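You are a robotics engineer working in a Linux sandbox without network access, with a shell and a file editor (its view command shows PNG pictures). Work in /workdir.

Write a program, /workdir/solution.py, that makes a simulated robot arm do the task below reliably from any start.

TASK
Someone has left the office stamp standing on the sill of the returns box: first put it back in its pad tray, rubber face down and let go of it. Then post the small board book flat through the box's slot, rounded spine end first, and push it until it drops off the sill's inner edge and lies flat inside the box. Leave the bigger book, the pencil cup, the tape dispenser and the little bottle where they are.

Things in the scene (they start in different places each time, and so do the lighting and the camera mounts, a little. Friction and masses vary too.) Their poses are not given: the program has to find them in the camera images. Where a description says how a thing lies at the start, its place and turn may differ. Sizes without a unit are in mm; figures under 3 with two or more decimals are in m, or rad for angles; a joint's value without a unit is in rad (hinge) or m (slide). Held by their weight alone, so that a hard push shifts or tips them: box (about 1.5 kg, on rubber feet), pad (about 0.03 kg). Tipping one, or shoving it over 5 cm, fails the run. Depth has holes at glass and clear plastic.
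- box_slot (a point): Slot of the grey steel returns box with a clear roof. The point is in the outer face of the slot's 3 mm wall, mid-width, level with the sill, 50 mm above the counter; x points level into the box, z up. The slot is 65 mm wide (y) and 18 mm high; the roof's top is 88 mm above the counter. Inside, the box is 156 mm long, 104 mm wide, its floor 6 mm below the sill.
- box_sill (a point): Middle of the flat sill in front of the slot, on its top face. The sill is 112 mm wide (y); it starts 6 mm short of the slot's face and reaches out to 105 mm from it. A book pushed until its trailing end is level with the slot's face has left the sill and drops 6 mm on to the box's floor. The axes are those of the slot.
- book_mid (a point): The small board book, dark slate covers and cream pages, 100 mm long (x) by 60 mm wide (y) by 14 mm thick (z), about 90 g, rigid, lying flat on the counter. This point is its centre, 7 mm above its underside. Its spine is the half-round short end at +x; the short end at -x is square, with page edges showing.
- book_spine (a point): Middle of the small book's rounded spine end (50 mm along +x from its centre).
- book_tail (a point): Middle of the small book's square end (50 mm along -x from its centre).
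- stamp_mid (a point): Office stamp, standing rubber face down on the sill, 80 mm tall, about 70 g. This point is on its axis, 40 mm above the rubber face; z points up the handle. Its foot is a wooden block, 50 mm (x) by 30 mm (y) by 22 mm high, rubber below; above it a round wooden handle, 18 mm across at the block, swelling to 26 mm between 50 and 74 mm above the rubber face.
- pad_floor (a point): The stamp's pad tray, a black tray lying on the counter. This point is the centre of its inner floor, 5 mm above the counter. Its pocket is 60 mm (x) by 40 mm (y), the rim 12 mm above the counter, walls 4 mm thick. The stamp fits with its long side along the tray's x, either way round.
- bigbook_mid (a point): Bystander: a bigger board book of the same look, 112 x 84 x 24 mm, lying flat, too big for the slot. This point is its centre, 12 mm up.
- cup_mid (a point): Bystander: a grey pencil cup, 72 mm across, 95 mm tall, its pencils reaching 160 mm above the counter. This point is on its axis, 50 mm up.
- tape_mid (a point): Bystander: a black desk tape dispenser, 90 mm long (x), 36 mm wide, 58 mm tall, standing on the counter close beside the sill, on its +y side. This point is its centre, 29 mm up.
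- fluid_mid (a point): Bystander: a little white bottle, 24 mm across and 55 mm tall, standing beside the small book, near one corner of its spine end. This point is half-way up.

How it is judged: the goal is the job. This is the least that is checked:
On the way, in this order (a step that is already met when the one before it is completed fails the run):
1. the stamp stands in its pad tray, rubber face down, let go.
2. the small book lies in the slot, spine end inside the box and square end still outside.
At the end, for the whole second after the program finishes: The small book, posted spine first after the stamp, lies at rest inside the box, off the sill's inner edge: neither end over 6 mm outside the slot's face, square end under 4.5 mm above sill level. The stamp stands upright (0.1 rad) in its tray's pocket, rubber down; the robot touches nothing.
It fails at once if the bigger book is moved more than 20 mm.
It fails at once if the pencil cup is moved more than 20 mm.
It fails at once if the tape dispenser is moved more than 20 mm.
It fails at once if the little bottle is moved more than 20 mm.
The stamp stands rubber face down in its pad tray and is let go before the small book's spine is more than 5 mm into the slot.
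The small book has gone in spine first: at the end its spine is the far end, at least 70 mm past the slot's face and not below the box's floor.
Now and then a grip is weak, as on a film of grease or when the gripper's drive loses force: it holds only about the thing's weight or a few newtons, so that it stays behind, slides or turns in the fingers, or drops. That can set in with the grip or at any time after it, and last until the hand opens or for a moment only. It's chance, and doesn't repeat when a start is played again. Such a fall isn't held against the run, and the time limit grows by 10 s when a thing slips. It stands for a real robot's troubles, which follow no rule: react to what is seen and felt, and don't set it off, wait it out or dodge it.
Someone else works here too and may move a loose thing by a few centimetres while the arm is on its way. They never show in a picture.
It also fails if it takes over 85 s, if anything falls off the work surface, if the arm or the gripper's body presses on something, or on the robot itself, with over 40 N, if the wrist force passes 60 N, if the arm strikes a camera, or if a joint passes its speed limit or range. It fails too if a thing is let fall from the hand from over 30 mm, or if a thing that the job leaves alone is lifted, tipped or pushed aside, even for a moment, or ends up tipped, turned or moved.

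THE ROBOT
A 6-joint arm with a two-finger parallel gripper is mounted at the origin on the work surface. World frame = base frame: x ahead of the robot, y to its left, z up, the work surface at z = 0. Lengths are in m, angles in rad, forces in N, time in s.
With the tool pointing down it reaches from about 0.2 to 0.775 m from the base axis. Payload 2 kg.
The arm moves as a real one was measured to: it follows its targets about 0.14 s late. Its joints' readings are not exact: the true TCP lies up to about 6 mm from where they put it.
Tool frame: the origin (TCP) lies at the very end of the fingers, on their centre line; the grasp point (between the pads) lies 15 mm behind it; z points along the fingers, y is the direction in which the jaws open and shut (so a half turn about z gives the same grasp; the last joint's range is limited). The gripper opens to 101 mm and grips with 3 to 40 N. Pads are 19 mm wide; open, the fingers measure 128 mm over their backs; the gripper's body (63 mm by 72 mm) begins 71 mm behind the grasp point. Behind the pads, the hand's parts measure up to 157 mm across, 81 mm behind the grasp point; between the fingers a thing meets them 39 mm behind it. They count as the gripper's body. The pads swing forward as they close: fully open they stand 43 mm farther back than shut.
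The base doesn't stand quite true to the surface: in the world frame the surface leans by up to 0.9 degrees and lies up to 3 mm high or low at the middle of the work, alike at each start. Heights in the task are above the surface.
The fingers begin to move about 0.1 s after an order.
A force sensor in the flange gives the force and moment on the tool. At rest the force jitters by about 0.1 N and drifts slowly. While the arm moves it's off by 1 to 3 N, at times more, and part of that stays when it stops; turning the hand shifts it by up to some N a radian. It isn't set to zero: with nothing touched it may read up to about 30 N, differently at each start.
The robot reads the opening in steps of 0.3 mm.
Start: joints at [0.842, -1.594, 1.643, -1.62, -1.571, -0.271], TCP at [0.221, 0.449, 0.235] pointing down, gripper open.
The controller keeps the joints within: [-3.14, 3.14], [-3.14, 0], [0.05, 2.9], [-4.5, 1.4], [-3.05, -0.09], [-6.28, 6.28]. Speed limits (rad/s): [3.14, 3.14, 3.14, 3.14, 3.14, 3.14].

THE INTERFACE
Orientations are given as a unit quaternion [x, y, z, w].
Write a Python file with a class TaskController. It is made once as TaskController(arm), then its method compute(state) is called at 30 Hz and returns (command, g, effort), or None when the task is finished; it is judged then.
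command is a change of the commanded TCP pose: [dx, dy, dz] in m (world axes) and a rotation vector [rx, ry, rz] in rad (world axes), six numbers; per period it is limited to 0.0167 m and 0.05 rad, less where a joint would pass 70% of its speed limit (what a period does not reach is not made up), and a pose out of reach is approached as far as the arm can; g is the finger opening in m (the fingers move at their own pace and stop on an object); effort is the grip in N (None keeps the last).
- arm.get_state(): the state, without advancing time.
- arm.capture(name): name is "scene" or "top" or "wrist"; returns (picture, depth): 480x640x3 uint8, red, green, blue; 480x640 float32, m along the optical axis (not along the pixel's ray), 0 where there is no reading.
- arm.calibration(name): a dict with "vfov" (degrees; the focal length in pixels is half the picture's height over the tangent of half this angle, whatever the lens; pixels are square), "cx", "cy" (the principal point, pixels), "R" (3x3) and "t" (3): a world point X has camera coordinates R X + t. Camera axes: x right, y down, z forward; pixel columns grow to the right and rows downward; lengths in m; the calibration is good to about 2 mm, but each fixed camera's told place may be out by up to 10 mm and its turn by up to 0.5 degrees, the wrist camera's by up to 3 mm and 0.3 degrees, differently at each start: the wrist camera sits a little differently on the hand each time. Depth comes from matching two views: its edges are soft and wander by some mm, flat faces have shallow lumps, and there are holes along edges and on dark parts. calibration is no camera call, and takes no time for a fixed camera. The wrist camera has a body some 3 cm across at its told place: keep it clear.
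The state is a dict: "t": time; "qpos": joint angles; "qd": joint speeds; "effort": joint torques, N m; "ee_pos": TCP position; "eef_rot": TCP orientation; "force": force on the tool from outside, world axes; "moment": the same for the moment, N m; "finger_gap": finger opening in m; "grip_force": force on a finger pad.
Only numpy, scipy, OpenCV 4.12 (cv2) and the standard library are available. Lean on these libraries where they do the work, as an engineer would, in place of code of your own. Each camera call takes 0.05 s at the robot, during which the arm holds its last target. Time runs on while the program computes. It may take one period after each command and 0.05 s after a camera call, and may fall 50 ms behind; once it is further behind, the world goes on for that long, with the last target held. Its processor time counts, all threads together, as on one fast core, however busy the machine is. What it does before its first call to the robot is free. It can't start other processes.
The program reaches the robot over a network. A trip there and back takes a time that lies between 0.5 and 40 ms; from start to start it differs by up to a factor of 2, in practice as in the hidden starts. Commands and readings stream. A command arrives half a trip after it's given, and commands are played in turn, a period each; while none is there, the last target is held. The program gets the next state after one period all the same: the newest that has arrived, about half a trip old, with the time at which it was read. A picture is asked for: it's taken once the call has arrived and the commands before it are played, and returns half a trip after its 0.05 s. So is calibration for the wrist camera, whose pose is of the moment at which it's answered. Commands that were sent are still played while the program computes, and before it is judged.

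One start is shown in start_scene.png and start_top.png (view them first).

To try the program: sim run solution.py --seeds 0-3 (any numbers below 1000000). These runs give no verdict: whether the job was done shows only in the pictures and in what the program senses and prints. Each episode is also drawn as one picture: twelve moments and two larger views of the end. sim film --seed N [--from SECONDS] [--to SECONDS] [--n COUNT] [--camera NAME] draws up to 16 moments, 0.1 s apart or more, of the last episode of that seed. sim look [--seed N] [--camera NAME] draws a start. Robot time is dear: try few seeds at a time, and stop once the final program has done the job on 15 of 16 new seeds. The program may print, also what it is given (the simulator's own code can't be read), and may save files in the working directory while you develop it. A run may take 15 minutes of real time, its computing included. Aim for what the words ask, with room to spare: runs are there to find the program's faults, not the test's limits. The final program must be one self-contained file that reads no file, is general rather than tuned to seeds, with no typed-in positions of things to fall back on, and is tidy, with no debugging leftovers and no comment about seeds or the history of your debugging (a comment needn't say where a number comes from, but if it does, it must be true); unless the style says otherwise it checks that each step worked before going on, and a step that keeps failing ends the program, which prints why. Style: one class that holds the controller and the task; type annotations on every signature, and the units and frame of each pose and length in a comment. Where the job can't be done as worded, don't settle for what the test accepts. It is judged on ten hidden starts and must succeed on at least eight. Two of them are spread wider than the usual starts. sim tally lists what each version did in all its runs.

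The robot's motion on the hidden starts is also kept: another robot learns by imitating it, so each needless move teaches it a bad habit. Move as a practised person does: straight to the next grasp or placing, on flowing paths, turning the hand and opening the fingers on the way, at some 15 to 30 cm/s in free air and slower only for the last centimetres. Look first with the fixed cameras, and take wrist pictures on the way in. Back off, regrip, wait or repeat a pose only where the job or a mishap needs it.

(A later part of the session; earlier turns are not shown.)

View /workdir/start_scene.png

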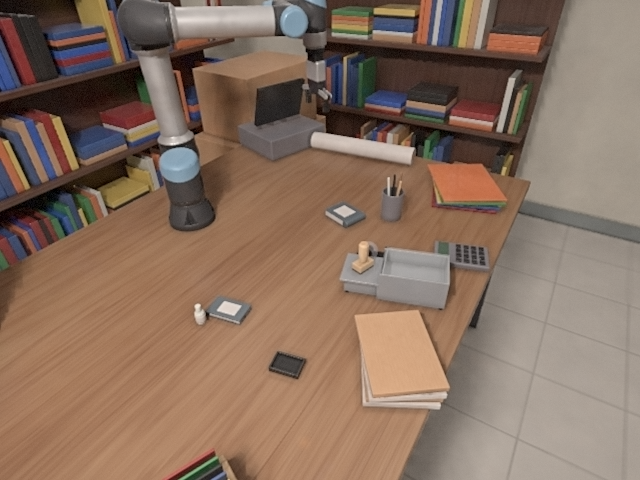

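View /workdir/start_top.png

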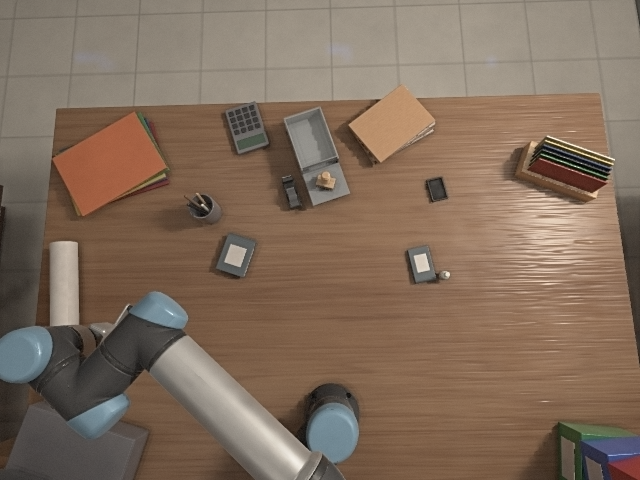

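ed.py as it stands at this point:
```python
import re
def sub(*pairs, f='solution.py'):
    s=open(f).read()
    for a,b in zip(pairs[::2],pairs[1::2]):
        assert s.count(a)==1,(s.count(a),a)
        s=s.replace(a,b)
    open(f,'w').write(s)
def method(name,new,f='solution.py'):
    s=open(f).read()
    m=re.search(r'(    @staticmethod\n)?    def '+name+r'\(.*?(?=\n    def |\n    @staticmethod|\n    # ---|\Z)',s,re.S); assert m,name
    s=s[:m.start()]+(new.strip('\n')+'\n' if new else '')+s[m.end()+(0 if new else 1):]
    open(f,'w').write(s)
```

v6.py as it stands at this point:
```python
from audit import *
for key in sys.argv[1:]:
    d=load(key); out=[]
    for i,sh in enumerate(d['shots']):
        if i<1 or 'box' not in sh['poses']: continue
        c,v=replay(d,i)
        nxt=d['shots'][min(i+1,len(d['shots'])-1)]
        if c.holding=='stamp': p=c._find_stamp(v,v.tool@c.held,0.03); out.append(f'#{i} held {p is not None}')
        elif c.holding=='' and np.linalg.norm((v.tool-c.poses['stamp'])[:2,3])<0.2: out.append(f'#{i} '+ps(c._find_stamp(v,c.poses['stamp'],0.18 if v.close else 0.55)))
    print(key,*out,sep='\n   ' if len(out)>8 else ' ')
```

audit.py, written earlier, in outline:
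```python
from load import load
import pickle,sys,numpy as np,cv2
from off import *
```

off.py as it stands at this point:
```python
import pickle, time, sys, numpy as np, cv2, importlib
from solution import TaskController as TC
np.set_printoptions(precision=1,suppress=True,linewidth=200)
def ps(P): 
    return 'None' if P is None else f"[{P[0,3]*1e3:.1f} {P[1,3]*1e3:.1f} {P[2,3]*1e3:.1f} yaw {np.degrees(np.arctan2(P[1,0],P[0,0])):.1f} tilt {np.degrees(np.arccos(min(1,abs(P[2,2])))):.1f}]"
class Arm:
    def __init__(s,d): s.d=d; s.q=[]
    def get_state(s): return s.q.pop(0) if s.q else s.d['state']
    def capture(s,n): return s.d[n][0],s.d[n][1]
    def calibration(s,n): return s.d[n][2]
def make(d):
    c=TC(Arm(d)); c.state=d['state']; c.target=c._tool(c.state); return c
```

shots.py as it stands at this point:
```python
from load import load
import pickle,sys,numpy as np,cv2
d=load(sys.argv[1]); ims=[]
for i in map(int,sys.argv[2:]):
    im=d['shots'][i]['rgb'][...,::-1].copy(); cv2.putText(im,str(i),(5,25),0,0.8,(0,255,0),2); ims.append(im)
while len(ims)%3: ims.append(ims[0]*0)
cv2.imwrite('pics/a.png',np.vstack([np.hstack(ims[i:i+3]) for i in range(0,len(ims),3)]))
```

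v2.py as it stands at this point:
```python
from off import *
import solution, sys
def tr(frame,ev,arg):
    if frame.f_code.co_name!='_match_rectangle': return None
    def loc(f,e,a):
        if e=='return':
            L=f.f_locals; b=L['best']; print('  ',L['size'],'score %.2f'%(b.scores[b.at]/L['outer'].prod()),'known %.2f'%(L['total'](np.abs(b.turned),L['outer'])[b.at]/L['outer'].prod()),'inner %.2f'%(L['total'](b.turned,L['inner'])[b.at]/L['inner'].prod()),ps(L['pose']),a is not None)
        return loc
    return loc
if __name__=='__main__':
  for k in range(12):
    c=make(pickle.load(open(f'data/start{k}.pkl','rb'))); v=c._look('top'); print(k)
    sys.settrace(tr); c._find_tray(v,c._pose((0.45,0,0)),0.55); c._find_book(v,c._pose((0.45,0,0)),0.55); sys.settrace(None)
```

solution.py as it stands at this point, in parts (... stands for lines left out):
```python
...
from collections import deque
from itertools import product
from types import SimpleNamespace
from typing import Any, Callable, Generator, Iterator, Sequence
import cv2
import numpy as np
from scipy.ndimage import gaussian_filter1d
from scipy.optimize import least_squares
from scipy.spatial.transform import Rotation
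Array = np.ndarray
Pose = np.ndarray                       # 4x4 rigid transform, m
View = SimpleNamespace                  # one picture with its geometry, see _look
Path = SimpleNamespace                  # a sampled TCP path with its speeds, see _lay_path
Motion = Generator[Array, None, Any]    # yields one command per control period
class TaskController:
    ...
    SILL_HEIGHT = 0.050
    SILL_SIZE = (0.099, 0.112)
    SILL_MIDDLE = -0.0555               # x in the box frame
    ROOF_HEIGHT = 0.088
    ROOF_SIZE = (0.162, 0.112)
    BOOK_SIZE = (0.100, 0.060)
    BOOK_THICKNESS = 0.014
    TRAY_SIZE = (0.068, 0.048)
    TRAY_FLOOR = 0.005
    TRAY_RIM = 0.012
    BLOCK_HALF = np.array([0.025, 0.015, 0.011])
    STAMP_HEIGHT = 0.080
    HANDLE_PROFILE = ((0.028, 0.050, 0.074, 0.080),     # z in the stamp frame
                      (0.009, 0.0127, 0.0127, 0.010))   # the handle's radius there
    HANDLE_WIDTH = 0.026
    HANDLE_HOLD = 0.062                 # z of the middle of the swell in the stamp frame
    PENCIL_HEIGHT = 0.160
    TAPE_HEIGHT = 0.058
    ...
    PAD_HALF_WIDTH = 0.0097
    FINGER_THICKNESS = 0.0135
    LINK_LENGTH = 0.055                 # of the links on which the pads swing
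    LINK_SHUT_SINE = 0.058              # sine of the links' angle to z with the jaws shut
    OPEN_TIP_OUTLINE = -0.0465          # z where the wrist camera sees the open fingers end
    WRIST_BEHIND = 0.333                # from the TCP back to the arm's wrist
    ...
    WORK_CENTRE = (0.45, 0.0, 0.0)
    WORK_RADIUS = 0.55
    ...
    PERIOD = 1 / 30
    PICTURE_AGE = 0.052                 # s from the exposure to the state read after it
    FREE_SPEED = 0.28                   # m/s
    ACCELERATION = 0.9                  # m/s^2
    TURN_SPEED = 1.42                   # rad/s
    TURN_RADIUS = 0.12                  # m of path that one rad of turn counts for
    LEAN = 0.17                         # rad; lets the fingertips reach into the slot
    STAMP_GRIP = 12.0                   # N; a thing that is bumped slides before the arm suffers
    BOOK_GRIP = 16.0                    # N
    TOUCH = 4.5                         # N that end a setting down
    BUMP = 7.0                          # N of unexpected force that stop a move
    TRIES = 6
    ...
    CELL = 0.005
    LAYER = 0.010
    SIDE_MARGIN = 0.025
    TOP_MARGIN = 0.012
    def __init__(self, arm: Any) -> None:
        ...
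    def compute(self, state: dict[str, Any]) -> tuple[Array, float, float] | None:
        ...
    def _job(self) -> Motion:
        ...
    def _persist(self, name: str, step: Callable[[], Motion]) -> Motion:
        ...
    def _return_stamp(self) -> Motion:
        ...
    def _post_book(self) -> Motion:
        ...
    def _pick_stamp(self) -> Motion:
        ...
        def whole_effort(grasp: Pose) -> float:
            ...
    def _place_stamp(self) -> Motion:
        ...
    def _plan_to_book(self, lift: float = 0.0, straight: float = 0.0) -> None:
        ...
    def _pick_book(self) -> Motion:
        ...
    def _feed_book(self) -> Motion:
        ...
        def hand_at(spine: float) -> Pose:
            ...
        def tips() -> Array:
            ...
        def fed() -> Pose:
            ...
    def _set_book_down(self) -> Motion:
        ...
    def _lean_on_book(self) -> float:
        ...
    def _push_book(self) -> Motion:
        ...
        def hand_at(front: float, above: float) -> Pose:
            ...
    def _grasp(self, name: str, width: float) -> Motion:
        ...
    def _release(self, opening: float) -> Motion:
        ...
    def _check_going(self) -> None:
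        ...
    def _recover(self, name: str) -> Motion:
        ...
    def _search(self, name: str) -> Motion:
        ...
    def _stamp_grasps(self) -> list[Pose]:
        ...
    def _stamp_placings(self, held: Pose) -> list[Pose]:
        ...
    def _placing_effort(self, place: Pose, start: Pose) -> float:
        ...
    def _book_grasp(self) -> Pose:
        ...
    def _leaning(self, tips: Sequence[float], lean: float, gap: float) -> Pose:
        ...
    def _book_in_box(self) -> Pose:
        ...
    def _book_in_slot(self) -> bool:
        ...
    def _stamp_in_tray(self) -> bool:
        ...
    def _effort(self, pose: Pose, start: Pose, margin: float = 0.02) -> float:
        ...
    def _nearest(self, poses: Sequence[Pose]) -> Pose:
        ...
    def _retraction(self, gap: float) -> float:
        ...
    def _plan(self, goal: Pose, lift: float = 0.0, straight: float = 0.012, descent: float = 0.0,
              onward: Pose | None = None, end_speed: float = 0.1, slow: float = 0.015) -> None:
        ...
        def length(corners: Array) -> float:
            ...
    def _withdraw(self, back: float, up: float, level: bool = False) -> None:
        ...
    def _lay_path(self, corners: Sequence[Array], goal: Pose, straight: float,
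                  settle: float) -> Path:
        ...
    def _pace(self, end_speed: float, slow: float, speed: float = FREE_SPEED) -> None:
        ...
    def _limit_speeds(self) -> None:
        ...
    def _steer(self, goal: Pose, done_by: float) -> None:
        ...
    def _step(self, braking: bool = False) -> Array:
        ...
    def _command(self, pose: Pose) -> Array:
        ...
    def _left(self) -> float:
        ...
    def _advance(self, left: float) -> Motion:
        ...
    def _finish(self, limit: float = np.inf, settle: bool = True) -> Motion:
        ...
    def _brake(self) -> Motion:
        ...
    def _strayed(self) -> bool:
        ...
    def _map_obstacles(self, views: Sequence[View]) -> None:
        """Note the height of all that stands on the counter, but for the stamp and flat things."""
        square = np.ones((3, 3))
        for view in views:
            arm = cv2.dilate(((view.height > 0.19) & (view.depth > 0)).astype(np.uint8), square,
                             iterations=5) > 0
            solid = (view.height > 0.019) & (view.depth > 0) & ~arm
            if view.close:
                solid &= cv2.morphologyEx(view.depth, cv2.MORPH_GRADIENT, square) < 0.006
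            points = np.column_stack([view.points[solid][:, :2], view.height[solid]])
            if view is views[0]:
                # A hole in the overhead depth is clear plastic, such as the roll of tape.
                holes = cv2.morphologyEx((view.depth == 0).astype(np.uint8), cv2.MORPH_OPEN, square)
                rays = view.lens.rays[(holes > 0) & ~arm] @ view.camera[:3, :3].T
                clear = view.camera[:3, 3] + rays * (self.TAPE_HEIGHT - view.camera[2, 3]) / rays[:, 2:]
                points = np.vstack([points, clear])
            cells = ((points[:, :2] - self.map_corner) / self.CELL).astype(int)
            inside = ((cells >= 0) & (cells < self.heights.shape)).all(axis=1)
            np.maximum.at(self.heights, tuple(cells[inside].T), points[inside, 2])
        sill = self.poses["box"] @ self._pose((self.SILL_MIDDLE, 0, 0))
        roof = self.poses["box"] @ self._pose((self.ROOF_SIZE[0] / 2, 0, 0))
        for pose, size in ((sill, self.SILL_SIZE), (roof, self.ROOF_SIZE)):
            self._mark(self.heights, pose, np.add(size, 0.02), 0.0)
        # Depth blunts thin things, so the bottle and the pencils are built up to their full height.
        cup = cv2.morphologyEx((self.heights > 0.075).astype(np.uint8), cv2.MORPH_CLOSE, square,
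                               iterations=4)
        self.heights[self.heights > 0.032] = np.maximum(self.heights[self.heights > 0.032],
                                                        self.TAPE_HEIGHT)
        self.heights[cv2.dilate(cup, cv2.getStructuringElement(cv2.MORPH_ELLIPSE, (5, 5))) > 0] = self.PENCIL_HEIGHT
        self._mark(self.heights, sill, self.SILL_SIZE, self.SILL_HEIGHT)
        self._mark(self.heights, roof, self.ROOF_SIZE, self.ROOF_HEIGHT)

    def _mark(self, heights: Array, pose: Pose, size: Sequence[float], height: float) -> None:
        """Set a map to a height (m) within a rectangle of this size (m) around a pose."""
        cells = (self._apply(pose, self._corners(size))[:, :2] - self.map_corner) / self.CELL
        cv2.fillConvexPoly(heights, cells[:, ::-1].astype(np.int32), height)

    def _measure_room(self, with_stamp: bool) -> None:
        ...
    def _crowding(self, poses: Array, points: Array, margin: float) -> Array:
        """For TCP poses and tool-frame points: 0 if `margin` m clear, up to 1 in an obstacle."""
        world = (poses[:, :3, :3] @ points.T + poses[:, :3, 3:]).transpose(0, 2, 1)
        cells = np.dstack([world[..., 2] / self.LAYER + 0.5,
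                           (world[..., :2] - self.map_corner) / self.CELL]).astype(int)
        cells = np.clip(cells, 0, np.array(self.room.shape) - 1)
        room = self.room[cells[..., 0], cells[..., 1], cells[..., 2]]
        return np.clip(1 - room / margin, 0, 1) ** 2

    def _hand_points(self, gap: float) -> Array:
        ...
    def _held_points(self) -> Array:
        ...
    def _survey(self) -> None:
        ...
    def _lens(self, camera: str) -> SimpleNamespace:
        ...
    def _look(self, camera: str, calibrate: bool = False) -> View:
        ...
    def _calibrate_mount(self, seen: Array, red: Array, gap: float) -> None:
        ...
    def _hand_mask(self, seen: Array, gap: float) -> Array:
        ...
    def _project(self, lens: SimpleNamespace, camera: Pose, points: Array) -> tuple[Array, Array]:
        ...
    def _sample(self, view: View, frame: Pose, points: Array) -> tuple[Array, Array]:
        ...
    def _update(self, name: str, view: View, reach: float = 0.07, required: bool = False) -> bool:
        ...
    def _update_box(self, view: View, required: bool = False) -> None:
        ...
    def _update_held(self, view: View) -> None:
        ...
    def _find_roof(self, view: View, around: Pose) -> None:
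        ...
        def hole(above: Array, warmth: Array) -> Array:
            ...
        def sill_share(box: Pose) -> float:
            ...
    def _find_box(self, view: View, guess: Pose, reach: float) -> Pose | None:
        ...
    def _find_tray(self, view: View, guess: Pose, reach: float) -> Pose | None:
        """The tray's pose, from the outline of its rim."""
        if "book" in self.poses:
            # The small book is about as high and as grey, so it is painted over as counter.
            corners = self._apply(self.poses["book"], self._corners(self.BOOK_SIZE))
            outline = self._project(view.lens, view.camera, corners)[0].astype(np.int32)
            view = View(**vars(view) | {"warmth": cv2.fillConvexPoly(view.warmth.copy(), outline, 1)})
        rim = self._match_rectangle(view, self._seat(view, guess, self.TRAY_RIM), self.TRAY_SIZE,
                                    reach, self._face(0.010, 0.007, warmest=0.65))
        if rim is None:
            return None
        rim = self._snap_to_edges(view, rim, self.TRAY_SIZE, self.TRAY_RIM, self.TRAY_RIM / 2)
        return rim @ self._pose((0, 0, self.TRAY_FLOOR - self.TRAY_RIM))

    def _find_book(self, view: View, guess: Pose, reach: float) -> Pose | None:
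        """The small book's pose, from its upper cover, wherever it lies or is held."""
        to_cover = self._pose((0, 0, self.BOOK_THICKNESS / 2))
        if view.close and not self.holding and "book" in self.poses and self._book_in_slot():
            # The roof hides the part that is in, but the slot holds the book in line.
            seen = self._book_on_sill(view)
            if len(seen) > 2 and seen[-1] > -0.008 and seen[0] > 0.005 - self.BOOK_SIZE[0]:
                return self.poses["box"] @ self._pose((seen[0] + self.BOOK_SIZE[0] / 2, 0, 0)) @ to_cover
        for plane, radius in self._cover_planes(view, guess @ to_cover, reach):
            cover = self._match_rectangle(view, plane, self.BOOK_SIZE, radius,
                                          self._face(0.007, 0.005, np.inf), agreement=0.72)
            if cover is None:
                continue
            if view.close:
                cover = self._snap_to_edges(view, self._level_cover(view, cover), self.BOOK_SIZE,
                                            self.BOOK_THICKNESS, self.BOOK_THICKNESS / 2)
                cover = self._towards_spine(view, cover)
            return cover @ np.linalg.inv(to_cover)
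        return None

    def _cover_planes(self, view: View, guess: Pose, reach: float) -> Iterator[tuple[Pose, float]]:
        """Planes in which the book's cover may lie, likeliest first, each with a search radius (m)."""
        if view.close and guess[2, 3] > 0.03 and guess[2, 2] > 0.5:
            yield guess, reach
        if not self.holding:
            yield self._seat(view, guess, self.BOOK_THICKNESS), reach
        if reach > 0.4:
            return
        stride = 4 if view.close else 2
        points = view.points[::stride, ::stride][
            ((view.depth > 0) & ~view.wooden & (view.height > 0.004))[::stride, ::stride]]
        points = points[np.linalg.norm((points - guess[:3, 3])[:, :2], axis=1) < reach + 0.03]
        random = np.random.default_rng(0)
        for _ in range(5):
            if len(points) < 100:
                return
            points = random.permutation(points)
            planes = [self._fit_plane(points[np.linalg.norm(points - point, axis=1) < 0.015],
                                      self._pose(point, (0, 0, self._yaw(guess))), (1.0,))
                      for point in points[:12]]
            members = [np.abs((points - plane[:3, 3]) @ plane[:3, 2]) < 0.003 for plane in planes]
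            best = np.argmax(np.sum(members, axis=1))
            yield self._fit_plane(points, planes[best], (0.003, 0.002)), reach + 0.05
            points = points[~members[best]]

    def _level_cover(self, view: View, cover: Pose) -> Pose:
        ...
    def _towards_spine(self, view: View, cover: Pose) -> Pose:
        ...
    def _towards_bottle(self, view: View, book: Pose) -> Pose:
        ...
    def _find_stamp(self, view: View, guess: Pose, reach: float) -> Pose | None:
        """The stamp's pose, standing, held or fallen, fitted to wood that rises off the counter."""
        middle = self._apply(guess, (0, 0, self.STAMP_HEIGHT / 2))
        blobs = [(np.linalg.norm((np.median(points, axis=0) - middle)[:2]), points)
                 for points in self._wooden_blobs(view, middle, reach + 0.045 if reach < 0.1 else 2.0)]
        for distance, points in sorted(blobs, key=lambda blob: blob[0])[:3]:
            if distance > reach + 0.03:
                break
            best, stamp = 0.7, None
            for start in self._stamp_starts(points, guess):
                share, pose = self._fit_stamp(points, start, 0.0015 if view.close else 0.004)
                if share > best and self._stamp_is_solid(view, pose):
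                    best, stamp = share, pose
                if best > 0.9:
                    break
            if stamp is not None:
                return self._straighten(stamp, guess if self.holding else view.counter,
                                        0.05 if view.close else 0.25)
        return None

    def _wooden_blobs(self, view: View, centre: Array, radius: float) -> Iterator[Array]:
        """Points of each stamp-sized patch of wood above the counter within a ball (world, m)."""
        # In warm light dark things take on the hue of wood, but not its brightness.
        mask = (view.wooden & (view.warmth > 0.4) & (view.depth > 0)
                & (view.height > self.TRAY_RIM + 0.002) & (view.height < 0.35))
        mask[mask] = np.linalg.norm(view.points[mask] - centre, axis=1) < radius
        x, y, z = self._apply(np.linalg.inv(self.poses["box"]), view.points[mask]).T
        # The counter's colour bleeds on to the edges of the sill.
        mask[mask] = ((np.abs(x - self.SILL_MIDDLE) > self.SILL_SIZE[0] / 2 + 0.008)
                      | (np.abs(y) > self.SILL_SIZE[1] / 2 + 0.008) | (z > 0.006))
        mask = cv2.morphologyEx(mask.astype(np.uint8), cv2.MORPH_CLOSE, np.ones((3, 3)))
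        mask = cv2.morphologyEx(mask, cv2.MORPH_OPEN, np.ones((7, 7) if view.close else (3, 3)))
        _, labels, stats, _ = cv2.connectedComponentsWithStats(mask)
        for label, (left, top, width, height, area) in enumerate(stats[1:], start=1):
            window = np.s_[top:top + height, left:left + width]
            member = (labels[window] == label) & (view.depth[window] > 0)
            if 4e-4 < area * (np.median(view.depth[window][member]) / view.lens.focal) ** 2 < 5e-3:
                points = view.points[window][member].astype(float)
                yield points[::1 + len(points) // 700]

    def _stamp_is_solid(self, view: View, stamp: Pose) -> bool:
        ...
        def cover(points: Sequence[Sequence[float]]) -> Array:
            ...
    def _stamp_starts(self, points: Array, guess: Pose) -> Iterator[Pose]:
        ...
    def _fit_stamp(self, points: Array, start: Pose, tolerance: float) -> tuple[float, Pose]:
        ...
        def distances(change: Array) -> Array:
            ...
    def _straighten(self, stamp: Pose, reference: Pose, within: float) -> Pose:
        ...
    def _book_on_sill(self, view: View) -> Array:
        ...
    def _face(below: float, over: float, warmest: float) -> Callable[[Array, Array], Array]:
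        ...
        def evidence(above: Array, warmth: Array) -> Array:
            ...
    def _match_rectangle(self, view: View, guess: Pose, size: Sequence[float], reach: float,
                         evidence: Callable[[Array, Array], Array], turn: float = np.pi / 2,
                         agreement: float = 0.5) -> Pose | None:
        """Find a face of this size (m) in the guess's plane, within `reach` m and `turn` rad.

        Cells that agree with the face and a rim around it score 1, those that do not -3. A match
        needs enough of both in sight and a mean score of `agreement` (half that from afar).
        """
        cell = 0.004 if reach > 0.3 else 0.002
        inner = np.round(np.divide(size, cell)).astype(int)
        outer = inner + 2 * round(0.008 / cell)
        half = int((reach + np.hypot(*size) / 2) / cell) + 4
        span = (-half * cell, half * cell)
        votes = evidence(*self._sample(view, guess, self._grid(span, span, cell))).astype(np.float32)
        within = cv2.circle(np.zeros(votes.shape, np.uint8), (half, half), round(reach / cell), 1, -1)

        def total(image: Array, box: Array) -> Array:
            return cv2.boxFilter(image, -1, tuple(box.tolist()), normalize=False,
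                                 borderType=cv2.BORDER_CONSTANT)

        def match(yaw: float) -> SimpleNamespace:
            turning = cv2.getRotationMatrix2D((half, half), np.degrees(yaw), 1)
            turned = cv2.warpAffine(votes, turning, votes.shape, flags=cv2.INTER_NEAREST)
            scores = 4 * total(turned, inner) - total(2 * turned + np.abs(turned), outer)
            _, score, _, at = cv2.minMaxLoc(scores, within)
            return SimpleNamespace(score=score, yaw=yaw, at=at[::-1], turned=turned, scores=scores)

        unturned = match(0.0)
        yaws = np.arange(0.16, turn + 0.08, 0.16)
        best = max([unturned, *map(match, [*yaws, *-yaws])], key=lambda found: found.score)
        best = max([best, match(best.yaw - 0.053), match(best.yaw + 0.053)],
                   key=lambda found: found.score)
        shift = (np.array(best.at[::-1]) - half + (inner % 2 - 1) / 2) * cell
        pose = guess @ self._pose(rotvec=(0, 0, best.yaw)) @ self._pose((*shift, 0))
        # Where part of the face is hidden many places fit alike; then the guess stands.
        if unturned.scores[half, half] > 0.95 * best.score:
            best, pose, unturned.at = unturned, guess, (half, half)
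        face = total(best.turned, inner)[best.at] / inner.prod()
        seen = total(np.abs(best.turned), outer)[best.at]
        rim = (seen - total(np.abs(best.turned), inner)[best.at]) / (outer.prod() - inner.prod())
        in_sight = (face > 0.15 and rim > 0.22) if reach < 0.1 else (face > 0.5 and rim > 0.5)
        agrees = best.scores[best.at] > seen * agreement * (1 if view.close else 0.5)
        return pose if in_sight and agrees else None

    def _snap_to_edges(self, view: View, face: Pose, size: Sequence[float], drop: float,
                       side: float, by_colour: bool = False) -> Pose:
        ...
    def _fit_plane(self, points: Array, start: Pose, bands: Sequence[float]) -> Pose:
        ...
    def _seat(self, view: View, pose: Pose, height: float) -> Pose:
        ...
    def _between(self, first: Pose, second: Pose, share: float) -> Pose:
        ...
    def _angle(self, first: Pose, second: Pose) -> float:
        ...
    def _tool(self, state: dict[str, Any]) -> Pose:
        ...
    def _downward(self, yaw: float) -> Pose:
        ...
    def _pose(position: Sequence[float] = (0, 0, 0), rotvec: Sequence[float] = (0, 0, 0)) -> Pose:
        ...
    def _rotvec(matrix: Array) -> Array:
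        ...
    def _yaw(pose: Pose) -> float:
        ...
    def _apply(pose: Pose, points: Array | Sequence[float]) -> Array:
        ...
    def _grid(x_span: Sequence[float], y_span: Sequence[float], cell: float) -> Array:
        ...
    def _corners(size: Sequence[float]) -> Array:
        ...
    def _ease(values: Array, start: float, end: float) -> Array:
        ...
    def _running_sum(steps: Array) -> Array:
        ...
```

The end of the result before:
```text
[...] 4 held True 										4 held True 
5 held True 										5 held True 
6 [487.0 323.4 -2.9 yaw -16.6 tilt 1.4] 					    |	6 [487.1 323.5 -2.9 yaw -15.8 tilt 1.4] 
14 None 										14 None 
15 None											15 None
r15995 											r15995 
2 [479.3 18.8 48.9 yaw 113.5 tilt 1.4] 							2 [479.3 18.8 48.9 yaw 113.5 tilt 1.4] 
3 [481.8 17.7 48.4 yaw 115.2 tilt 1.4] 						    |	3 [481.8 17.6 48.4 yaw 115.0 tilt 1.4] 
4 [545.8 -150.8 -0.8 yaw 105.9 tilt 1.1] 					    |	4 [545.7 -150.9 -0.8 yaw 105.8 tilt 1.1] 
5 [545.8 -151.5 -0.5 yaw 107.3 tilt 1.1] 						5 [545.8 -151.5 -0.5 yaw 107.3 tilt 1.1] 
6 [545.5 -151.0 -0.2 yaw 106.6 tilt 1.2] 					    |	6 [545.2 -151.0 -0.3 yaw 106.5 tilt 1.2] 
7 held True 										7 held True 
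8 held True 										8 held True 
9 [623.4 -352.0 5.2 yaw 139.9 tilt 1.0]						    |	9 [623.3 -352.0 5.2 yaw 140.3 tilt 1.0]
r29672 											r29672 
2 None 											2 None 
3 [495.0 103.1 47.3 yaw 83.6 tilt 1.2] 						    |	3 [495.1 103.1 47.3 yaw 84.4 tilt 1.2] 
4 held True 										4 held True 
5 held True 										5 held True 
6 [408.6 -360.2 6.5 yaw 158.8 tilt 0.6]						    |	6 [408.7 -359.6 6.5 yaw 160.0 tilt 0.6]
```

```bash
cd /workdir && K="r87376 r37456 r56476 r14260 r73326 r95568 r37460 r51808 r15995 r29672"; python3 - <<'E'
from ed import *
sub("""        mask = (view.wooden & (view.warmth > 0.4) & (view.depth > 0)
                & (view.height > self.TRAY_RIM + 0.002) & (view.height < 0.35))
""","""        mask = (view.wooden & (view.warmth > 0.45) & (view.depth > 0)
                & (view.height > 0.005) & (view.height < 0.35))
""","""        x, y, z = self._apply(np.linalg.inv(self.poses["box"]), view.points[mask]).T
        # The counter's colour bleeds on to the edges of the sill.
        mask[mask] = ((np.abs(x - self.SILL_MIDDLE) > self.SILL_SIZE[0] / 2 + 0.008)
                      | (np.abs(y) > self.SILL_SIZE[1] / 2 + 0.008) | (z > 0.006))
""","""        # The counter's colour bleeds on to the edges of the sill and the tray.
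        for name, middle, size, top in (("box", self.SILL_MIDDLE, self.SILL_SIZE, 0.006),
                                        ("tray", 0.0, self.TRAY_SIZE, 0.010)):
            x, y, z = self._apply(np.linalg.inv(self.poses.get(name, self.poses["box"])),
                                  view.points[mask]).T
            mask[mask] = ((np.abs(x - middle) > size[0] / 2 + 0.008)
                          | (np.abs(y) > size[1] / 2 + 0.008) | (z > top))
""","""            x, y, z = self._apply(np.linalg.inv(self.poses.get(name, self.poses["box"])),
                                  view.points[mask]).T
            mask[mask] = ((np.abs(x - middle) > size[0] / 2 + 0.008)
                          | (np.abs(y) > size[1] / 2 + 0.008) | (z > top))
""","""            if name in self.poses:
                x, y, z = self._apply(np.linalg.inv(self.poses[name]), view.points[mask]).T
                mask[mask] = ((np.abs(x - middle) > size[0] / 2 + 0.008)
                              | (np.abs(y) > size[1] / 2 + 0.008) | (z > top))
""")
E
python3 v6.py $K > /tmp/after.txt; diff -y -W 170 <(tr '#' '\n' </tmp/before.txt | grep -v '^ *$') <(tr '#' '\n' </tmp/after.txt| grep -v '^ *$') | grep -v held; python3 - <<'E'
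import sys; sys.argv=['x']
from audit import *
rows=[]
for key,i in [('r29672',2),('r87376',11),('r87376',25),('r87376',26)]:
    d=load(key); c,v=replay(d,i); rgb=d['shots'][i]['rgb'][...,::-1]
    m=(v.wooden&(v.depth>0)&(v.height>0.005))
    w=cv2.applyColorMap(np.clip(v.warmth*128,0,255).astype(np.uint8),cv2.COLORMAP_TURBO); w[~m]=0
    hh=cv2.applyColorMap(np.clip(v.height*1800,0,255).astype(np.uint8),cv2.COLORMAP_TURBO)
    rows.append(cv2.resize(np.hstack([rgb,w,hh]),None,fx=0.75,fy=0.75))
cv2.imwrite('pics/a.png',np.vstack(rows))
print('\n'.join(l for l in load('r87376')['lines'] if float(l.split()[0])>20)[-3500:])
E
```

View /workdir/pics/a.png

```text
r87376											r87376
2 [491.7 4.9 48.8 yaw -6.1 tilt 1.1]						    |	2 [491.7 5.0 48.7 yaw -5.5 tilt 1.1]
3 [492.6 4.6 49.0 yaw -5.1 tilt 1.1]						    |	3 [492.6 4.6 49.0 yaw -5.2 tilt 1.1]
6 None										    |	6 [330.8 227.5 0.0 yaw -35.1 tilt 1.2]
7 None										    |	7 [330.9 227.2 0.4 yaw -34.9 tilt 1.2]
8 None											8 None
9 None											9 None
10 None										    |	10 [330.1 226.8 0.8 yaw -35.2 tilt 1.2]
11 [359.3 228.5 2.0 yaw -125.3 tilt 16.4]					    |	11 [360.3 -306.5 7.9 yaw 20.2 tilt 0.0]
12 None										    |	12 [330.2 227.2 1.1 yaw 144.3 tilt 1.2]
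13 [331.1 228.2 0.5 yaw 148.8 tilt 1.1]						    |	13 [331.0 227.6 0.6 yaw 145.9 tilt 1.2]
16 [330.1 228.4 -0.2 yaw 146.2 tilt 1.2]					    |	16 [330.1 227.5 -0.0 yaw 143.4 tilt 1.2]
17 None										    |	17 [330.2 227.3 0.4 yaw 142.7 tilt 1.2]
18 None										    |	18 [355.6 -315.2 -7.4 yaw 93.8 tilt 0.0]
19 None											19 None
20 None										    |	20 [329.8 226.8 0.8 yaw 144.1 tilt 1.2]
21 None											21 None
22 None											22 None
r37456											r37456
2 [571.8 -71.6 48.3 yaw -65.1 tilt 1.2]						    |	2 [571.9 -71.5 48.3 yaw -65.8 tilt 1.2]
3 [572.7 -71.5 48.9 yaw -65.8 tilt 1.1]						    |	3 [572.6 -71.4 48.9 yaw -65.9 tilt 1.1]
4 None											4 None
5 [575.6 -71.1 49.5 yaw 114.9 tilt 1.2]						    |	5 [575.6 -71.2 49.5 yaw 115.1 tilt 1.2]
6 [575.7 -71.5 49.3 yaw -65.1 tilt 1.2]						    |	6 [575.6 -71.4 49.3 yaw -65.1 tilt 1.2]
7 [575.1 -71.5 48.8 yaw -64.8 tilt 1.2]						    |	7 [575.2 -71.7 48.9 yaw -65.1 tilt 1.2]
8 [574.5 -71.1 48.6 yaw -65.2 tilt 1.0]						    |	8 [574.5 -71.2 48.6 yaw -65.0 tilt 1.0]
9 [574.3 -70.9 48.7 yaw -65.5 tilt 1.0]						    |	9 [574.3 -70.8 48.7 yaw -65.7 tilt 1.0]
10 [574.4 -70.9 48.8 yaw -65.9 tilt 1.0]					    |	10 [574.5 -70.9 48.8 yaw -66.2 tilt 1.0]
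11 [574.3 -71.6 48.8 yaw -66.3 tilt 1.1]					    |	11 [574.3 -71.5 48.8 yaw -66.2 tilt 1.1]
16 [581.3 275.1 -2.6 yaw -177.3 tilt 1.4]					    |	16 [580.8 275.2 -2.6 yaw -176.4 tilt 1.4]
r56476											r56476
2 [584.6 112.4 46.9 yaw 11.3 tilt 1.2]						    |	2 [584.7 112.4 46.9 yaw 11.3 tilt 1.2]
3 [585.8 113.0 46.8 yaw 12.6 tilt 1.1]						    |	3 [585.8 113.0 46.8 yaw 12.3 tilt 1.1]
10 [484.1 319.9 -2.3 yaw -23.6 tilt 1.3]					    |	10 [483.7 320.0 -2.4 yaw -23.6 tilt 1.3]
r14260											r14260
2 [561.0 14.9 47.6 yaw 45.5 tilt 1.2]							2 [561.0 14.9 47.6 yaw 45.5 tilt 1.2]
3 [561.8 14.7 47.9 yaw 45.1 tilt 1.2]						    |	3 [561.8 14.8 47.9 yaw 45.7 tilt 1.2]
4 None											4 None
5 [583.1 -232.8 29.6 yaw -140.3 tilt 75.7]					    |	5 [584.8 -230.7 28.3 yaw -162.7 tilt 76.6]
6 None											6 None
7 [579.7 -224.7 31.0 yaw -155.2 tilt 75.8]					    |	7 [579.8 -224.8 31.0 yaw -151.9 tilt 75.8]
15 [430.5 -343.9 6.3 yaw 1.7 tilt 0.3]						    |	15 [430.8 -344.0 6.5 yaw -1.2 tilt 0.3]
16 None										    |	16 [430.5 -344.0 6.3 yaw -1.2 tilt 0.3]
17 None											17 None
18 None										    |	18 [429.3 -345.4 3.8 yaw 0.2 tilt 0.0]
19 [430.0 -346.7 6.8 yaw 2.6 tilt 0.8]						    |	19 [430.0 -346.9 6.8 yaw 3.4 tilt 0.8]
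20 [429.9 -346.4 7.2 yaw 1.4 tilt 0.8]						    |	20 [429.8 -346.5 7.2 yaw 2.4 tilt 0.8]
21 [429.9 -346.0 5.5 yaw 2.2 tilt 0.8]						    |	21 [429.9 -346.1 5.5 yaw 0.7 tilt 0.8]
24 [430.5 -346.3 6.2 yaw -0.2 tilt 0.8]						    |	24 [430.4 -346.5 6.2 yaw 0.6 tilt 0.8]
r73326 											r73326 
2 [466.9 93.8 47.5 yaw -95.3 tilt 1.2] 							2 [466.9 93.8 47.5 yaw -95.3 tilt 1.2] 
3 [467.5 93.7 47.5 yaw -95.4 tilt 1.1] 						    |	3 [467.5 93.7 47.5 yaw -95.5 tilt 1.1] 
6 [568.9 320.5 -3.1 yaw -28.3 tilt 1.1] 					    |	6 [568.7 320.4 -3.2 yaw -29.1 tilt 1.1] 
7 None											7 None
r95568 											r95568 
2 [460.5 59.6 47.7 yaw -102.1 tilt 1.3] 					    |	2 [460.5 59.6 47.7 yaw -102.0 tilt 1.3] 
3 [461.4 60.3 47.7 yaw -102.1 tilt 1.3] 					    |	3 [461.5 60.3 47.7 yaw -100.5 tilt 1.3] 
6 [323.5 -387.2 8.2 yaw -178.3 tilt 0.7]					    |	6 [323.6 -387.0 8.2 yaw -179.5 tilt 0.7]
r37460											r37460
2 [455.1 63.0 47.3 yaw -103.8 tilt 1.3]						    |	2 [455.1 63.0 47.3 yaw -103.9 tilt 1.3]
3 [455.4 63.4 47.8 yaw -102.5 tilt 1.3]						    |	3 [455.4 63.4 47.8 yaw -102.3 tilt 1.3]
4 None											4 None
5 [602.8 -204.5 28.1 yaw 135.9 tilt 75.1]					    |	5 [604.0 -208.1 28.4 yaw -144.2 tilt 74.7]
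6 [600.3 -198.9 28.8 yaw 167.8 tilt 76.1]					    |	6 [599.9 -198.3 29.0 yaw 166.2 tilt 76.1]
7 [600.7 -198.4 29.5 yaw 168.2 tilt 76.5]					    |	7 [601.0 -198.3 29.5 yaw 168.1 tilt 76.5]
10 None											10 None
r51808 											r51808 
2 [459.7 140.3 46.9 yaw 59.1 tilt 1.4] 						    |	2 [459.2 140.3 46.7 yaw 59.3 tilt 1.4] 
3 [458.9 140.4 46.6 yaw 59.0 tilt 1.4] 						    |	3 [458.8 140.5 46.6 yaw 58.1 tilt 1.4] 
6 [487.0 323.4 -2.9 yaw -16.6 tilt 1.4] 					    |	6 [487.1 323.6 -2.9 yaw -15.4 tilt 1.4] 
14 None 										14 None 
15 None											15 None
r15995 											r15995 
2 [479.3 18.8 48.9 yaw 113.5 tilt 1.4] 						    |	2 [479.2 18.8 48.9 yaw 113.2 tilt 1.4] 
3 [481.8 17.7 48.4 yaw 115.2 tilt 1.4] 							3 [481.8 17.7 48.4 yaw 115.2 tilt 1.4] 
4 [545.8 -150.8 -0.8 yaw 105.9 tilt 1.1] 						4 [545.8 -150.8 -0.8 yaw 105.9 tilt 1.1] 
5 [545.8 -151.5 -0.5 yaw 107.3 tilt 1.1] 						5 [545.8 -151.5 -0.5 yaw 107.3 tilt 1.1] 
6 [545.5 -151.0 -0.2 yaw 106.6 tilt 1.2] 						6 [545.5 -151.0 -0.2 yaw 106.6 tilt 1.2] 
9 [623.4 -352.0 5.2 yaw 139.9 tilt 1.0]						    |	9 [623.3 -352.0 5.1 yaw 140.3 tilt 1.0]
r29672 											r29672 
2 None 											2 None 
3 [495.0 103.1 47.3 yaw 83.6 tilt 1.2] 						    |	3 [495.1 103.2 47.3 yaw 84.3 tilt 1.2] 
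6 [408.6 -360.2 6.5 yaw 158.8 tilt 0.6]						    |	6 [408.7 -359.8 6.5 yaw 159.6 tilt 0.6]
22.21 look#24 wrist tcp [603.5 -191.8 89.6 y-138.1 t9.5]
22.21     book [626.6 -246.9 8.2 y-131.7 t1.1] d[-0.8 -4.9 1.2 y2.5 t1.1]
22.81 look#25 wrist tcp [632.4 -240.9 30.2 y-132.4 t10.6]
22.81     book [627.3 -247.1 8.3 y-131.6 t1.1] d[-0.3 0.7 0.1 y0.1 t0.0]
23.27 finish limit 7.0 hit False maxF 2.1 end [-0.2 -0.  -0.2] err 5.2
23.68 grasped book gap 59.3 grip 17.1
26.68 look#26 wrist tcp [491.2 -41.7 102.4 y22.6 t9.0]
26.68     held [10.3 0.0 -12.0 y0.0 t9.7] -> [7.6 0.0 -6.9 y0.0 t13.3]
26.68     box [550.9 12.0 47.8 y10.9 t0.9] d[1.4 -0.5 -0.5 y-0.3 t0.4]
28.71 finish limit 4.5 hit False maxF 1.6 end [-0.3 -0.3  0.4] err 0.4
28.88 RECOVER
29.74 finish limit inf hit False maxF 1.7 end [-0.4  0.5  0.7] err 0.6
29.74 look#27 wrist tcp [477.2 -2.2 138.6 y11.0 t12.7]
29.74     box [550.7 11.5 47.7 y10.9 t0.9] d[-0.2 -0.4 -0.2 y-0.0 t0.0]
29.74     book [484.2 -0.7 55.7 y11.2 t0.9] d[0.2 -0.0 -2.2 y0.3 t0.0]
29.74 look#28 wrist tcp [477.1 -2.2 138.8 y11.0 t12.7]
29.74     book [484.0 -0.7 55.7 y11.1 t0.9] d[-0.1 0.1 0.0 y-0.2 t0.0]
30.52 look#29 wrist tcp [485.6 -0.5 78.9 y11.2 t9.1]
30.52     book [484.5 -0.6 55.9 y10.8 t0.9] d[0.5 0.0 0.2 y-0.2 t0.1]
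31.05 finish limit 7.0 hit False maxF 1.9 end [-1.5  0.7 -0.4] err 3.3
31.38 grasped book gap 59.3 grip 15.8
31.72 look#30 wrist tcp [477.5 -2.0 66.3 y11.0 t18.7]
31.72     held [9.8 -0.0 -8.9 y-0.0 t19.5] -> [8.4 0.0 -8.5 y0.0 t19.7]
31.72     box [551.7 11.8 47.0 y10.8 t0.8] d[1.0 0.2 -0.6 y-0.1 t0.1]
32.32 look#31 wrist tcp [469.7 -3.9 67.6 y11.0 t18.9]
32.32     held [8.4 0.0 -8.5 y0.0 t19.7] -> [8.4 0.0 -8.5 y0.0 t19.6]
32.32     box [550.6 11.9 47.5 y10.9 t0.8] d[-1.0 0.3 0.4 y0.1 t0.0]
33.65 finish limit 7.0 hit False maxF 1.6 end [-0.  -0.3 -0.2] err 0.6
34.35 look#32 wrist tcp [497.4 1.7 71.3 y11.0 t14.7]
34.35     box [550.3 11.5 47.4 y10.8 t0.9] d[-0.4 -0.3 -0.1 y-0.1 t0.1]
34.35     book [537.6 9.2 54.5 y10.8 t0.9] d[2.0 -0.4 -1.7 y-0.1 t0.1]
36.08 finish limit 7.0 hit False maxF 2.0 end [-0.7  0.5 -0.1] err 0.6
36.98 finish limit inf hit False maxF 2.3 end [ 0.7 -0.3 -0. ] err 0.5
36.98 look#33 wrist tcp [502.8 2.6 129.9 y10.9 t9.1]
36.98     box [550.7 11.4 47.9 y10.8 t0.9] d[0.3 -0.2 0.5 y0.0 t0.1]
```

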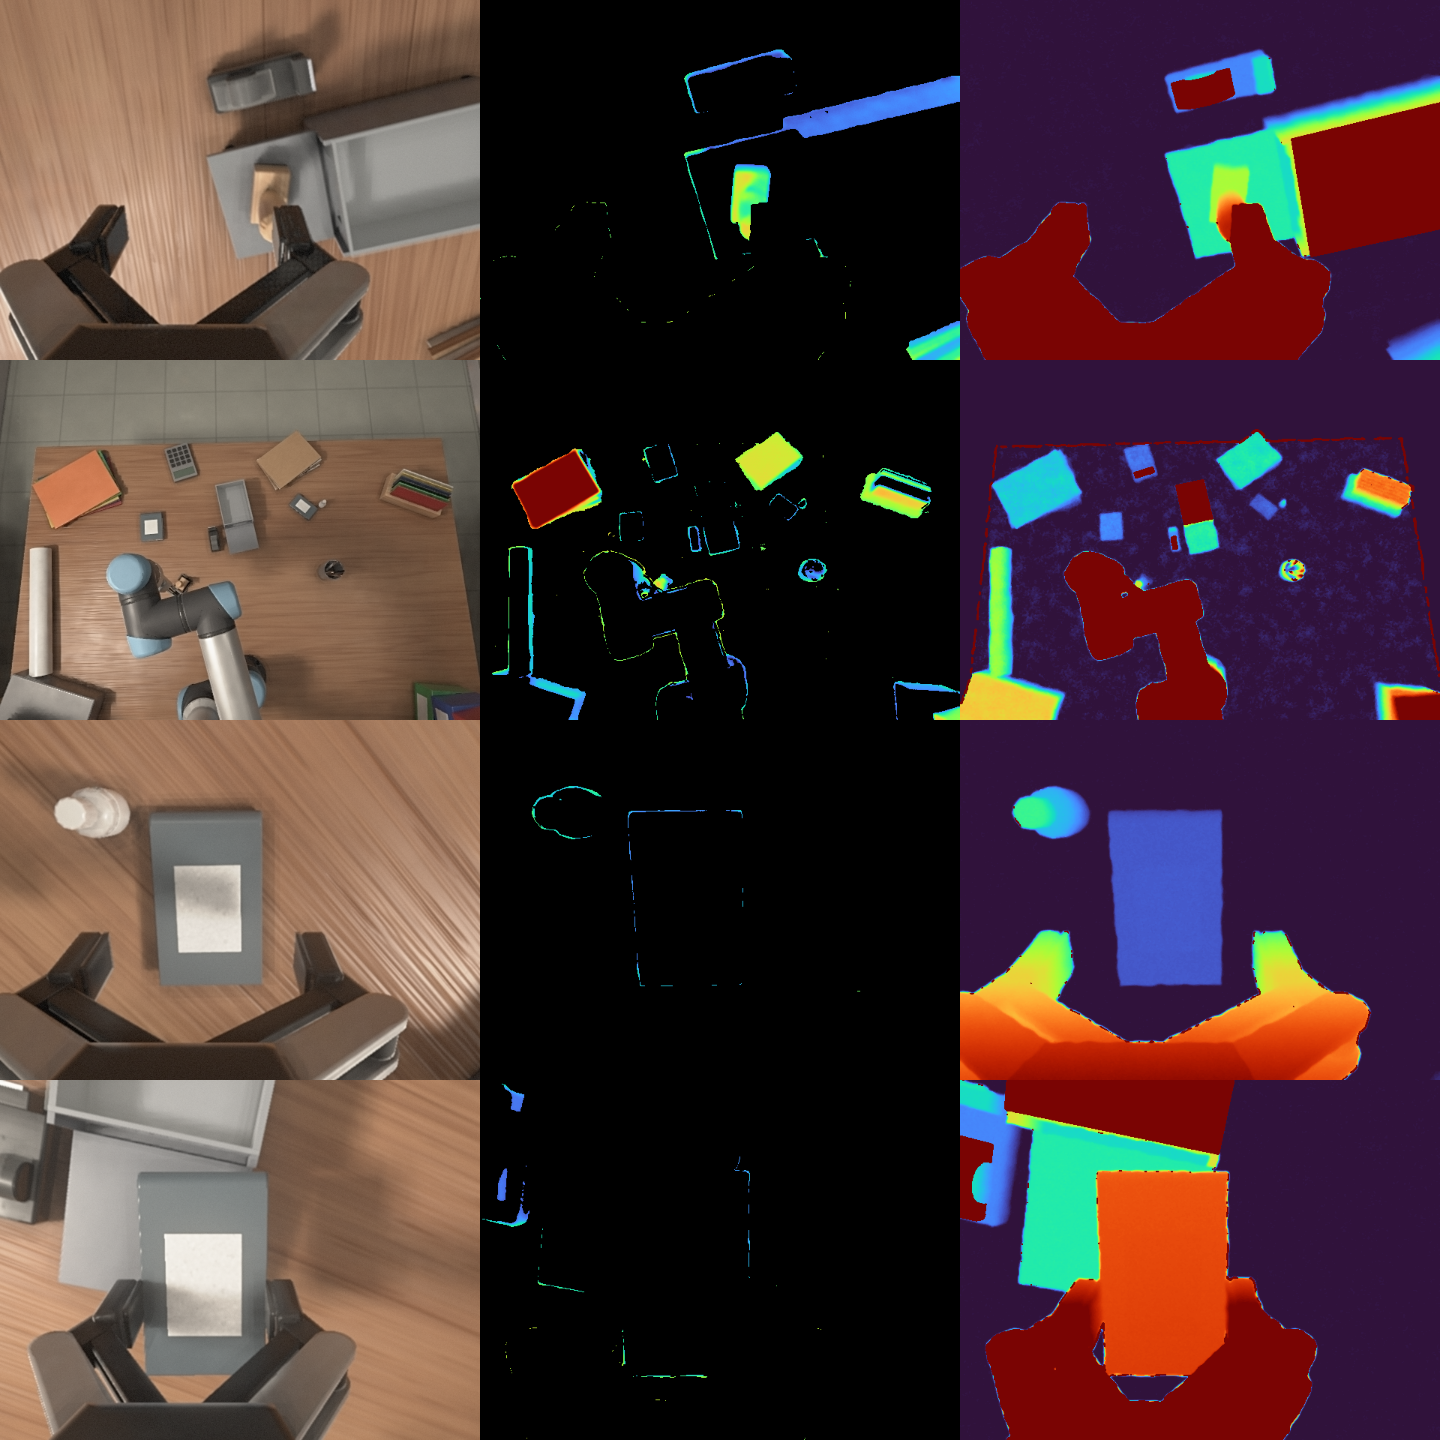

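```bash
cd /workdir && python3 - <<'E'
from ed import *
sub("""            if distance > reach + 0.03:
                break
""","""            if distance > reach + 0.03:
                break
            cell = self._cells(np.median(points, axis=0))
            if not self.holding and self.heights[tuple(cell)] >= self.PENCIL_HEIGHT:
                continue  # pencils are wooden too
""",
"""        cells = np.dstack([world[..., 2] / self.LAYER + 0.5,
                           (world[..., :2] - self.map_corner) / self.CELL]).astype(int)
        cells = np.clip(cells, 0, np.array(self.room.shape) - 1)
        room = self.room[cells[..., 0], cells[..., 1], cells[..., 2]]
""","""        layers = np.clip(world[..., 2] / self.LAYER + 0.5, 0, len(self.room) - 1).astype(int)
        cells = self._cells(world)
        room = self.room[layers, cells[..., 0], cells[..., 1]]
""",
"""            cells = ((points[:, :2] - self.map_corner) / self.CELL).astype(int)
            inside = ((cells >= 0) & (cells < self.heights.shape)).all(axis=1)
            np.maximum.at(self.heights, tuple(cells[inside].T), points[inside, 2])
""","""            cells = self._cells(points)
            inside = ((cells > 0) & (cells + 1 < self.heights.shape)).all(axis=1)
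            np.maximum.at(self.heights, tuple(cells[inside].T), points[inside, 2])
""",
"""        cells = (self._apply(pose, self._corners(size))[:, :2] - self.map_corner) / self.CELL
        cv2.fillConvexPoly(heights, cells[:, ::-1].astype(np.int32), height)
""","""        cells = self._cells(self._apply(pose, self._corners(size)))
        cv2.fillConvexPoly(heights, cells[:, ::-1].astype(np.int32), height)

    def _cells(self, points: Array) -> Array:
        \"\"\"The row and column of the map's nearest cell for each point (world, m).\"\"\"
        cells = ((points[..., :2] - self.map_corner) / self.CELL).astype(int)
        return np.clip(cells, 0, np.array(self.heights.shape) - 1)
""",
"""        in_sight = (face > 0.15 and rim > 0.22) if reach < 0.1 else (face > 0.5 and rim > 0.5)
""","""        # The wider the search, the more look-alikes it covers.
        least_face, least_rim = (0.15, 0.22) if reach < 0.1 else (0.5, 0.5) if reach < 0.3 else (0.7, 0.65)
        in_sight = face > least_face and rim > least_rim
""")
E
cat > v9.py <<'E'
from off import *
cv2.setNumThreads(1)
def level(c,v,top,size):
    a,_=c._sample(v,top,c._grid((-size[0]*.35,size[0]*.35),(-size[1]*.3,size[1]*.3),0.003)); return np.nanmedian(a)*1e3
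for k in range(12):
    d=pickle.load(open(f'data/start{k}.pkl','rb')); c=make(d); c._survey(); P=dict(c.poses); s=str(k)
    for cam in ('top','scene','wrist'):
      s+=f'\n  {cam}'
      for n in ('book','tray','stamp'):
       for hide in (0,1):
        d=pickle.load(open(f'data/start{k}.pkl','rb')); c.arm.d=d; v=c._look(cam)
        if hide:
            m=np.linalg.norm((v.points-P[n][:3,3])[...,:2],axis=-1)<{'book':.07,'tray':.05,'stamp':.045}[n]
            m=cv2.dilate(m.astype(np.uint8),np.ones((3,3)))>0
            v.depth[m]*=0.5; v.height[m]=0.6; v.points[m]=(0,0,0.6)
        p=c.finders[n](v,c._pose(c.WORK_CENTRE) if n!='stamp' else P[n],c.WORK_RADIUS)
        if p is None: s+='' if hide else f' {n}:-'; continue
        e=np.linalg.norm((p-P[n])[:3,3])*1e3
        lv=0 if n=='stamp' else level(c,v,p@c._pose((0,0,.007)),c.BOOK_SIZE if n=='book' else c.TRAY_SIZE)
        s+=f' {n}:'+('ok' if e<30 else 'FALSE')+('H' if hide else '')+f'({lv:.1f})'
    print(s)
E
python3 v9.py 2>&1 | grep -v Warn
```

```text
0
  top book:ok(0.7) tray:ok(-5.9) stamp:ok(0.0)
  scene book:ok(0.7) book:FALSEH(3.5) tray:ok(-5.8) stamp:ok(0.0)
  wrist book:- tray:- stamp:-
1
  top book:ok(1.1) tray:ok(-6.7) stamp:ok(0.0)
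  scene book:ok(1.2) tray:FALSE(2.6) tray:FALSEH(2.6) stamp:ok(0.0)
  wrist book:ok(0.1) tray:- stamp:-
2
  top book:ok(0.8) tray:ok(-6.9) stamp:ok(0.0)
  scene book:ok(2.1) tray:ok(-6.2) stamp:ok(0.0)
  wrist book:- tray:- stamp:-
3
  top book:ok(-0.4) tray:ok(-6.2) stamp:ok(0.0)
  scene book:ok(1.2) tray:ok(-5.8) tray:FALSEH(3.1) stamp:-
  wrist book:- tray:- stamp:-
4
  top book:ok(-0.1) book:FALSEH(4.1) tray:ok(-7.2) stamp:ok(0.0)
  scene book:ok(-1.4) tray:ok(-6.1) stamp:-
  wrist book:ok(-0.0) tray:- stamp:-
5
  top book:ok(0.6) tray:ok(-6.1) stamp:ok(0.0)
  scene book:ok(0.7) tray:ok(-6.1) stamp:ok(0.0)
  wrist book:- tray:- stamp:-
6
  top book:ok(0.5) tray:ok(-5.1) stamp:ok(0.0)
  scene book:ok(-1.9) tray:ok(-6.8) stamp:-
  wrist book:- tray:- stamp:-
7
  top book:ok(-0.4) tray:ok(-5.0) stamp:ok(0.0)
  scene book:ok(0.6) tray:ok(-5.1) stamp:FALSE(0.0) stamp:FALSEH(0.0)
  wrist book:- tray:- stamp:-
8
  top book:ok(0.1) tray:ok(-6.3) tray:FALSEH(5.7) stamp:ok(0.0)
  scene book:ok(-2.1) tray:ok(-6.6) stamp:ok(0.0)
  wrist book:- tray:- stamp:-
9
  top book:ok(1.4) tray:ok(-6.9) stamp:ok(0.0)
  scene book:ok(-0.2) tray:- stamp:ok(0.0)
  wrist book:- tray:ok(-6.1) stamp:-
10
  top book:ok(1.0) tray:ok(-6.9) stamp:ok(0.0)
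  scene book:ok(-1.1) tray:- stamp:FALSE(0.0) stamp:FALSEH(0.0)
  wrist book:- tray:ok(-6.0) stamp:-
11
  top book:ok(0.9) book:FALSEH(3.9) tray:ok(-6.9) tray:FALSEH(5.6) stamp:ok(0.0)
  scene book:ok(0.9) tray:ok(-6.1) stamp:ok(0.0)
  wrist book:- tray:- stamp:-
```

```bash
cd /workdir && python3 - <<'E'
from ed import *
sub("""        if rim is None:
            return None
        rim = self._snap""","""        if rim is None or (reach > 0.4 and self._relief(view, rim, self.TRAY_SIZE) > -0.003):
            return None
        rim = self._snap""",
"""            if cover is None:
                continue
""","""            if cover is None or (reach > 0.4 and self._relief(view, cover, self.BOOK_SIZE) > 0.003):
                continue
""",
"""    def _cover_planes(""",'''    def _relief(self, view: View, face: Pose, size: Sequence[float]) -> float:
        """How far the middle of a face of this size is seen above the face's plane, m."""
        x, y = np.divide(size, 3)
        above, _ = self._sample(view, face, self._grid((-x, x), (-y, y), 0.003))
        return np.median(np.nan_to_num(above))

    def _cover_planes(''')
E
python3 v9.py 2>&1 | grep FALSE; python3 - <<'E'
from off import *
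t=[]
for k in (7,10):
    d=pickle.load(open(f'data/start{k}.pkl','rb')); c=make(d); c._survey(); v=c._look('scene'); p=c._find_stamp(v,c.poses['stamp'],0.55); print(ps(p),ps(c.poses['stamp']))
    im=d['scene'][0][...,::-1].copy(); px,_=c._project(v.lens,v.camera,c._apply(p,[(0,0,0),(0,0,.08)])); cv2.line(im,*[tuple(x.astype(int).tolist()) for x in px],(0,255,0),1); t.append(im)
cv2.imwrite('pics/a.png',np.hstack(t))
E
```

View /workdir/pics/a.png

```text
  scene book:ok(0.6) tray:ok(-5.1) stamp:FALSE(0.0) stamp:FALSEH(0.0)
  scene book:ok(-1.1) tray:- stamp:FALSE(0.0) stamp:FALSEH(0.0)
[619.8 71.3 61.2 yaw 162.2 tilt 47.9] [460.0 140.2 47.6 yaw 50.0 tilt 0.0]
[614.0 -83.5 2.7 yaw -65.9 tilt 29.6] [408.8 -102.3 51.8 yaw -147.2 tilt 0.0]
```

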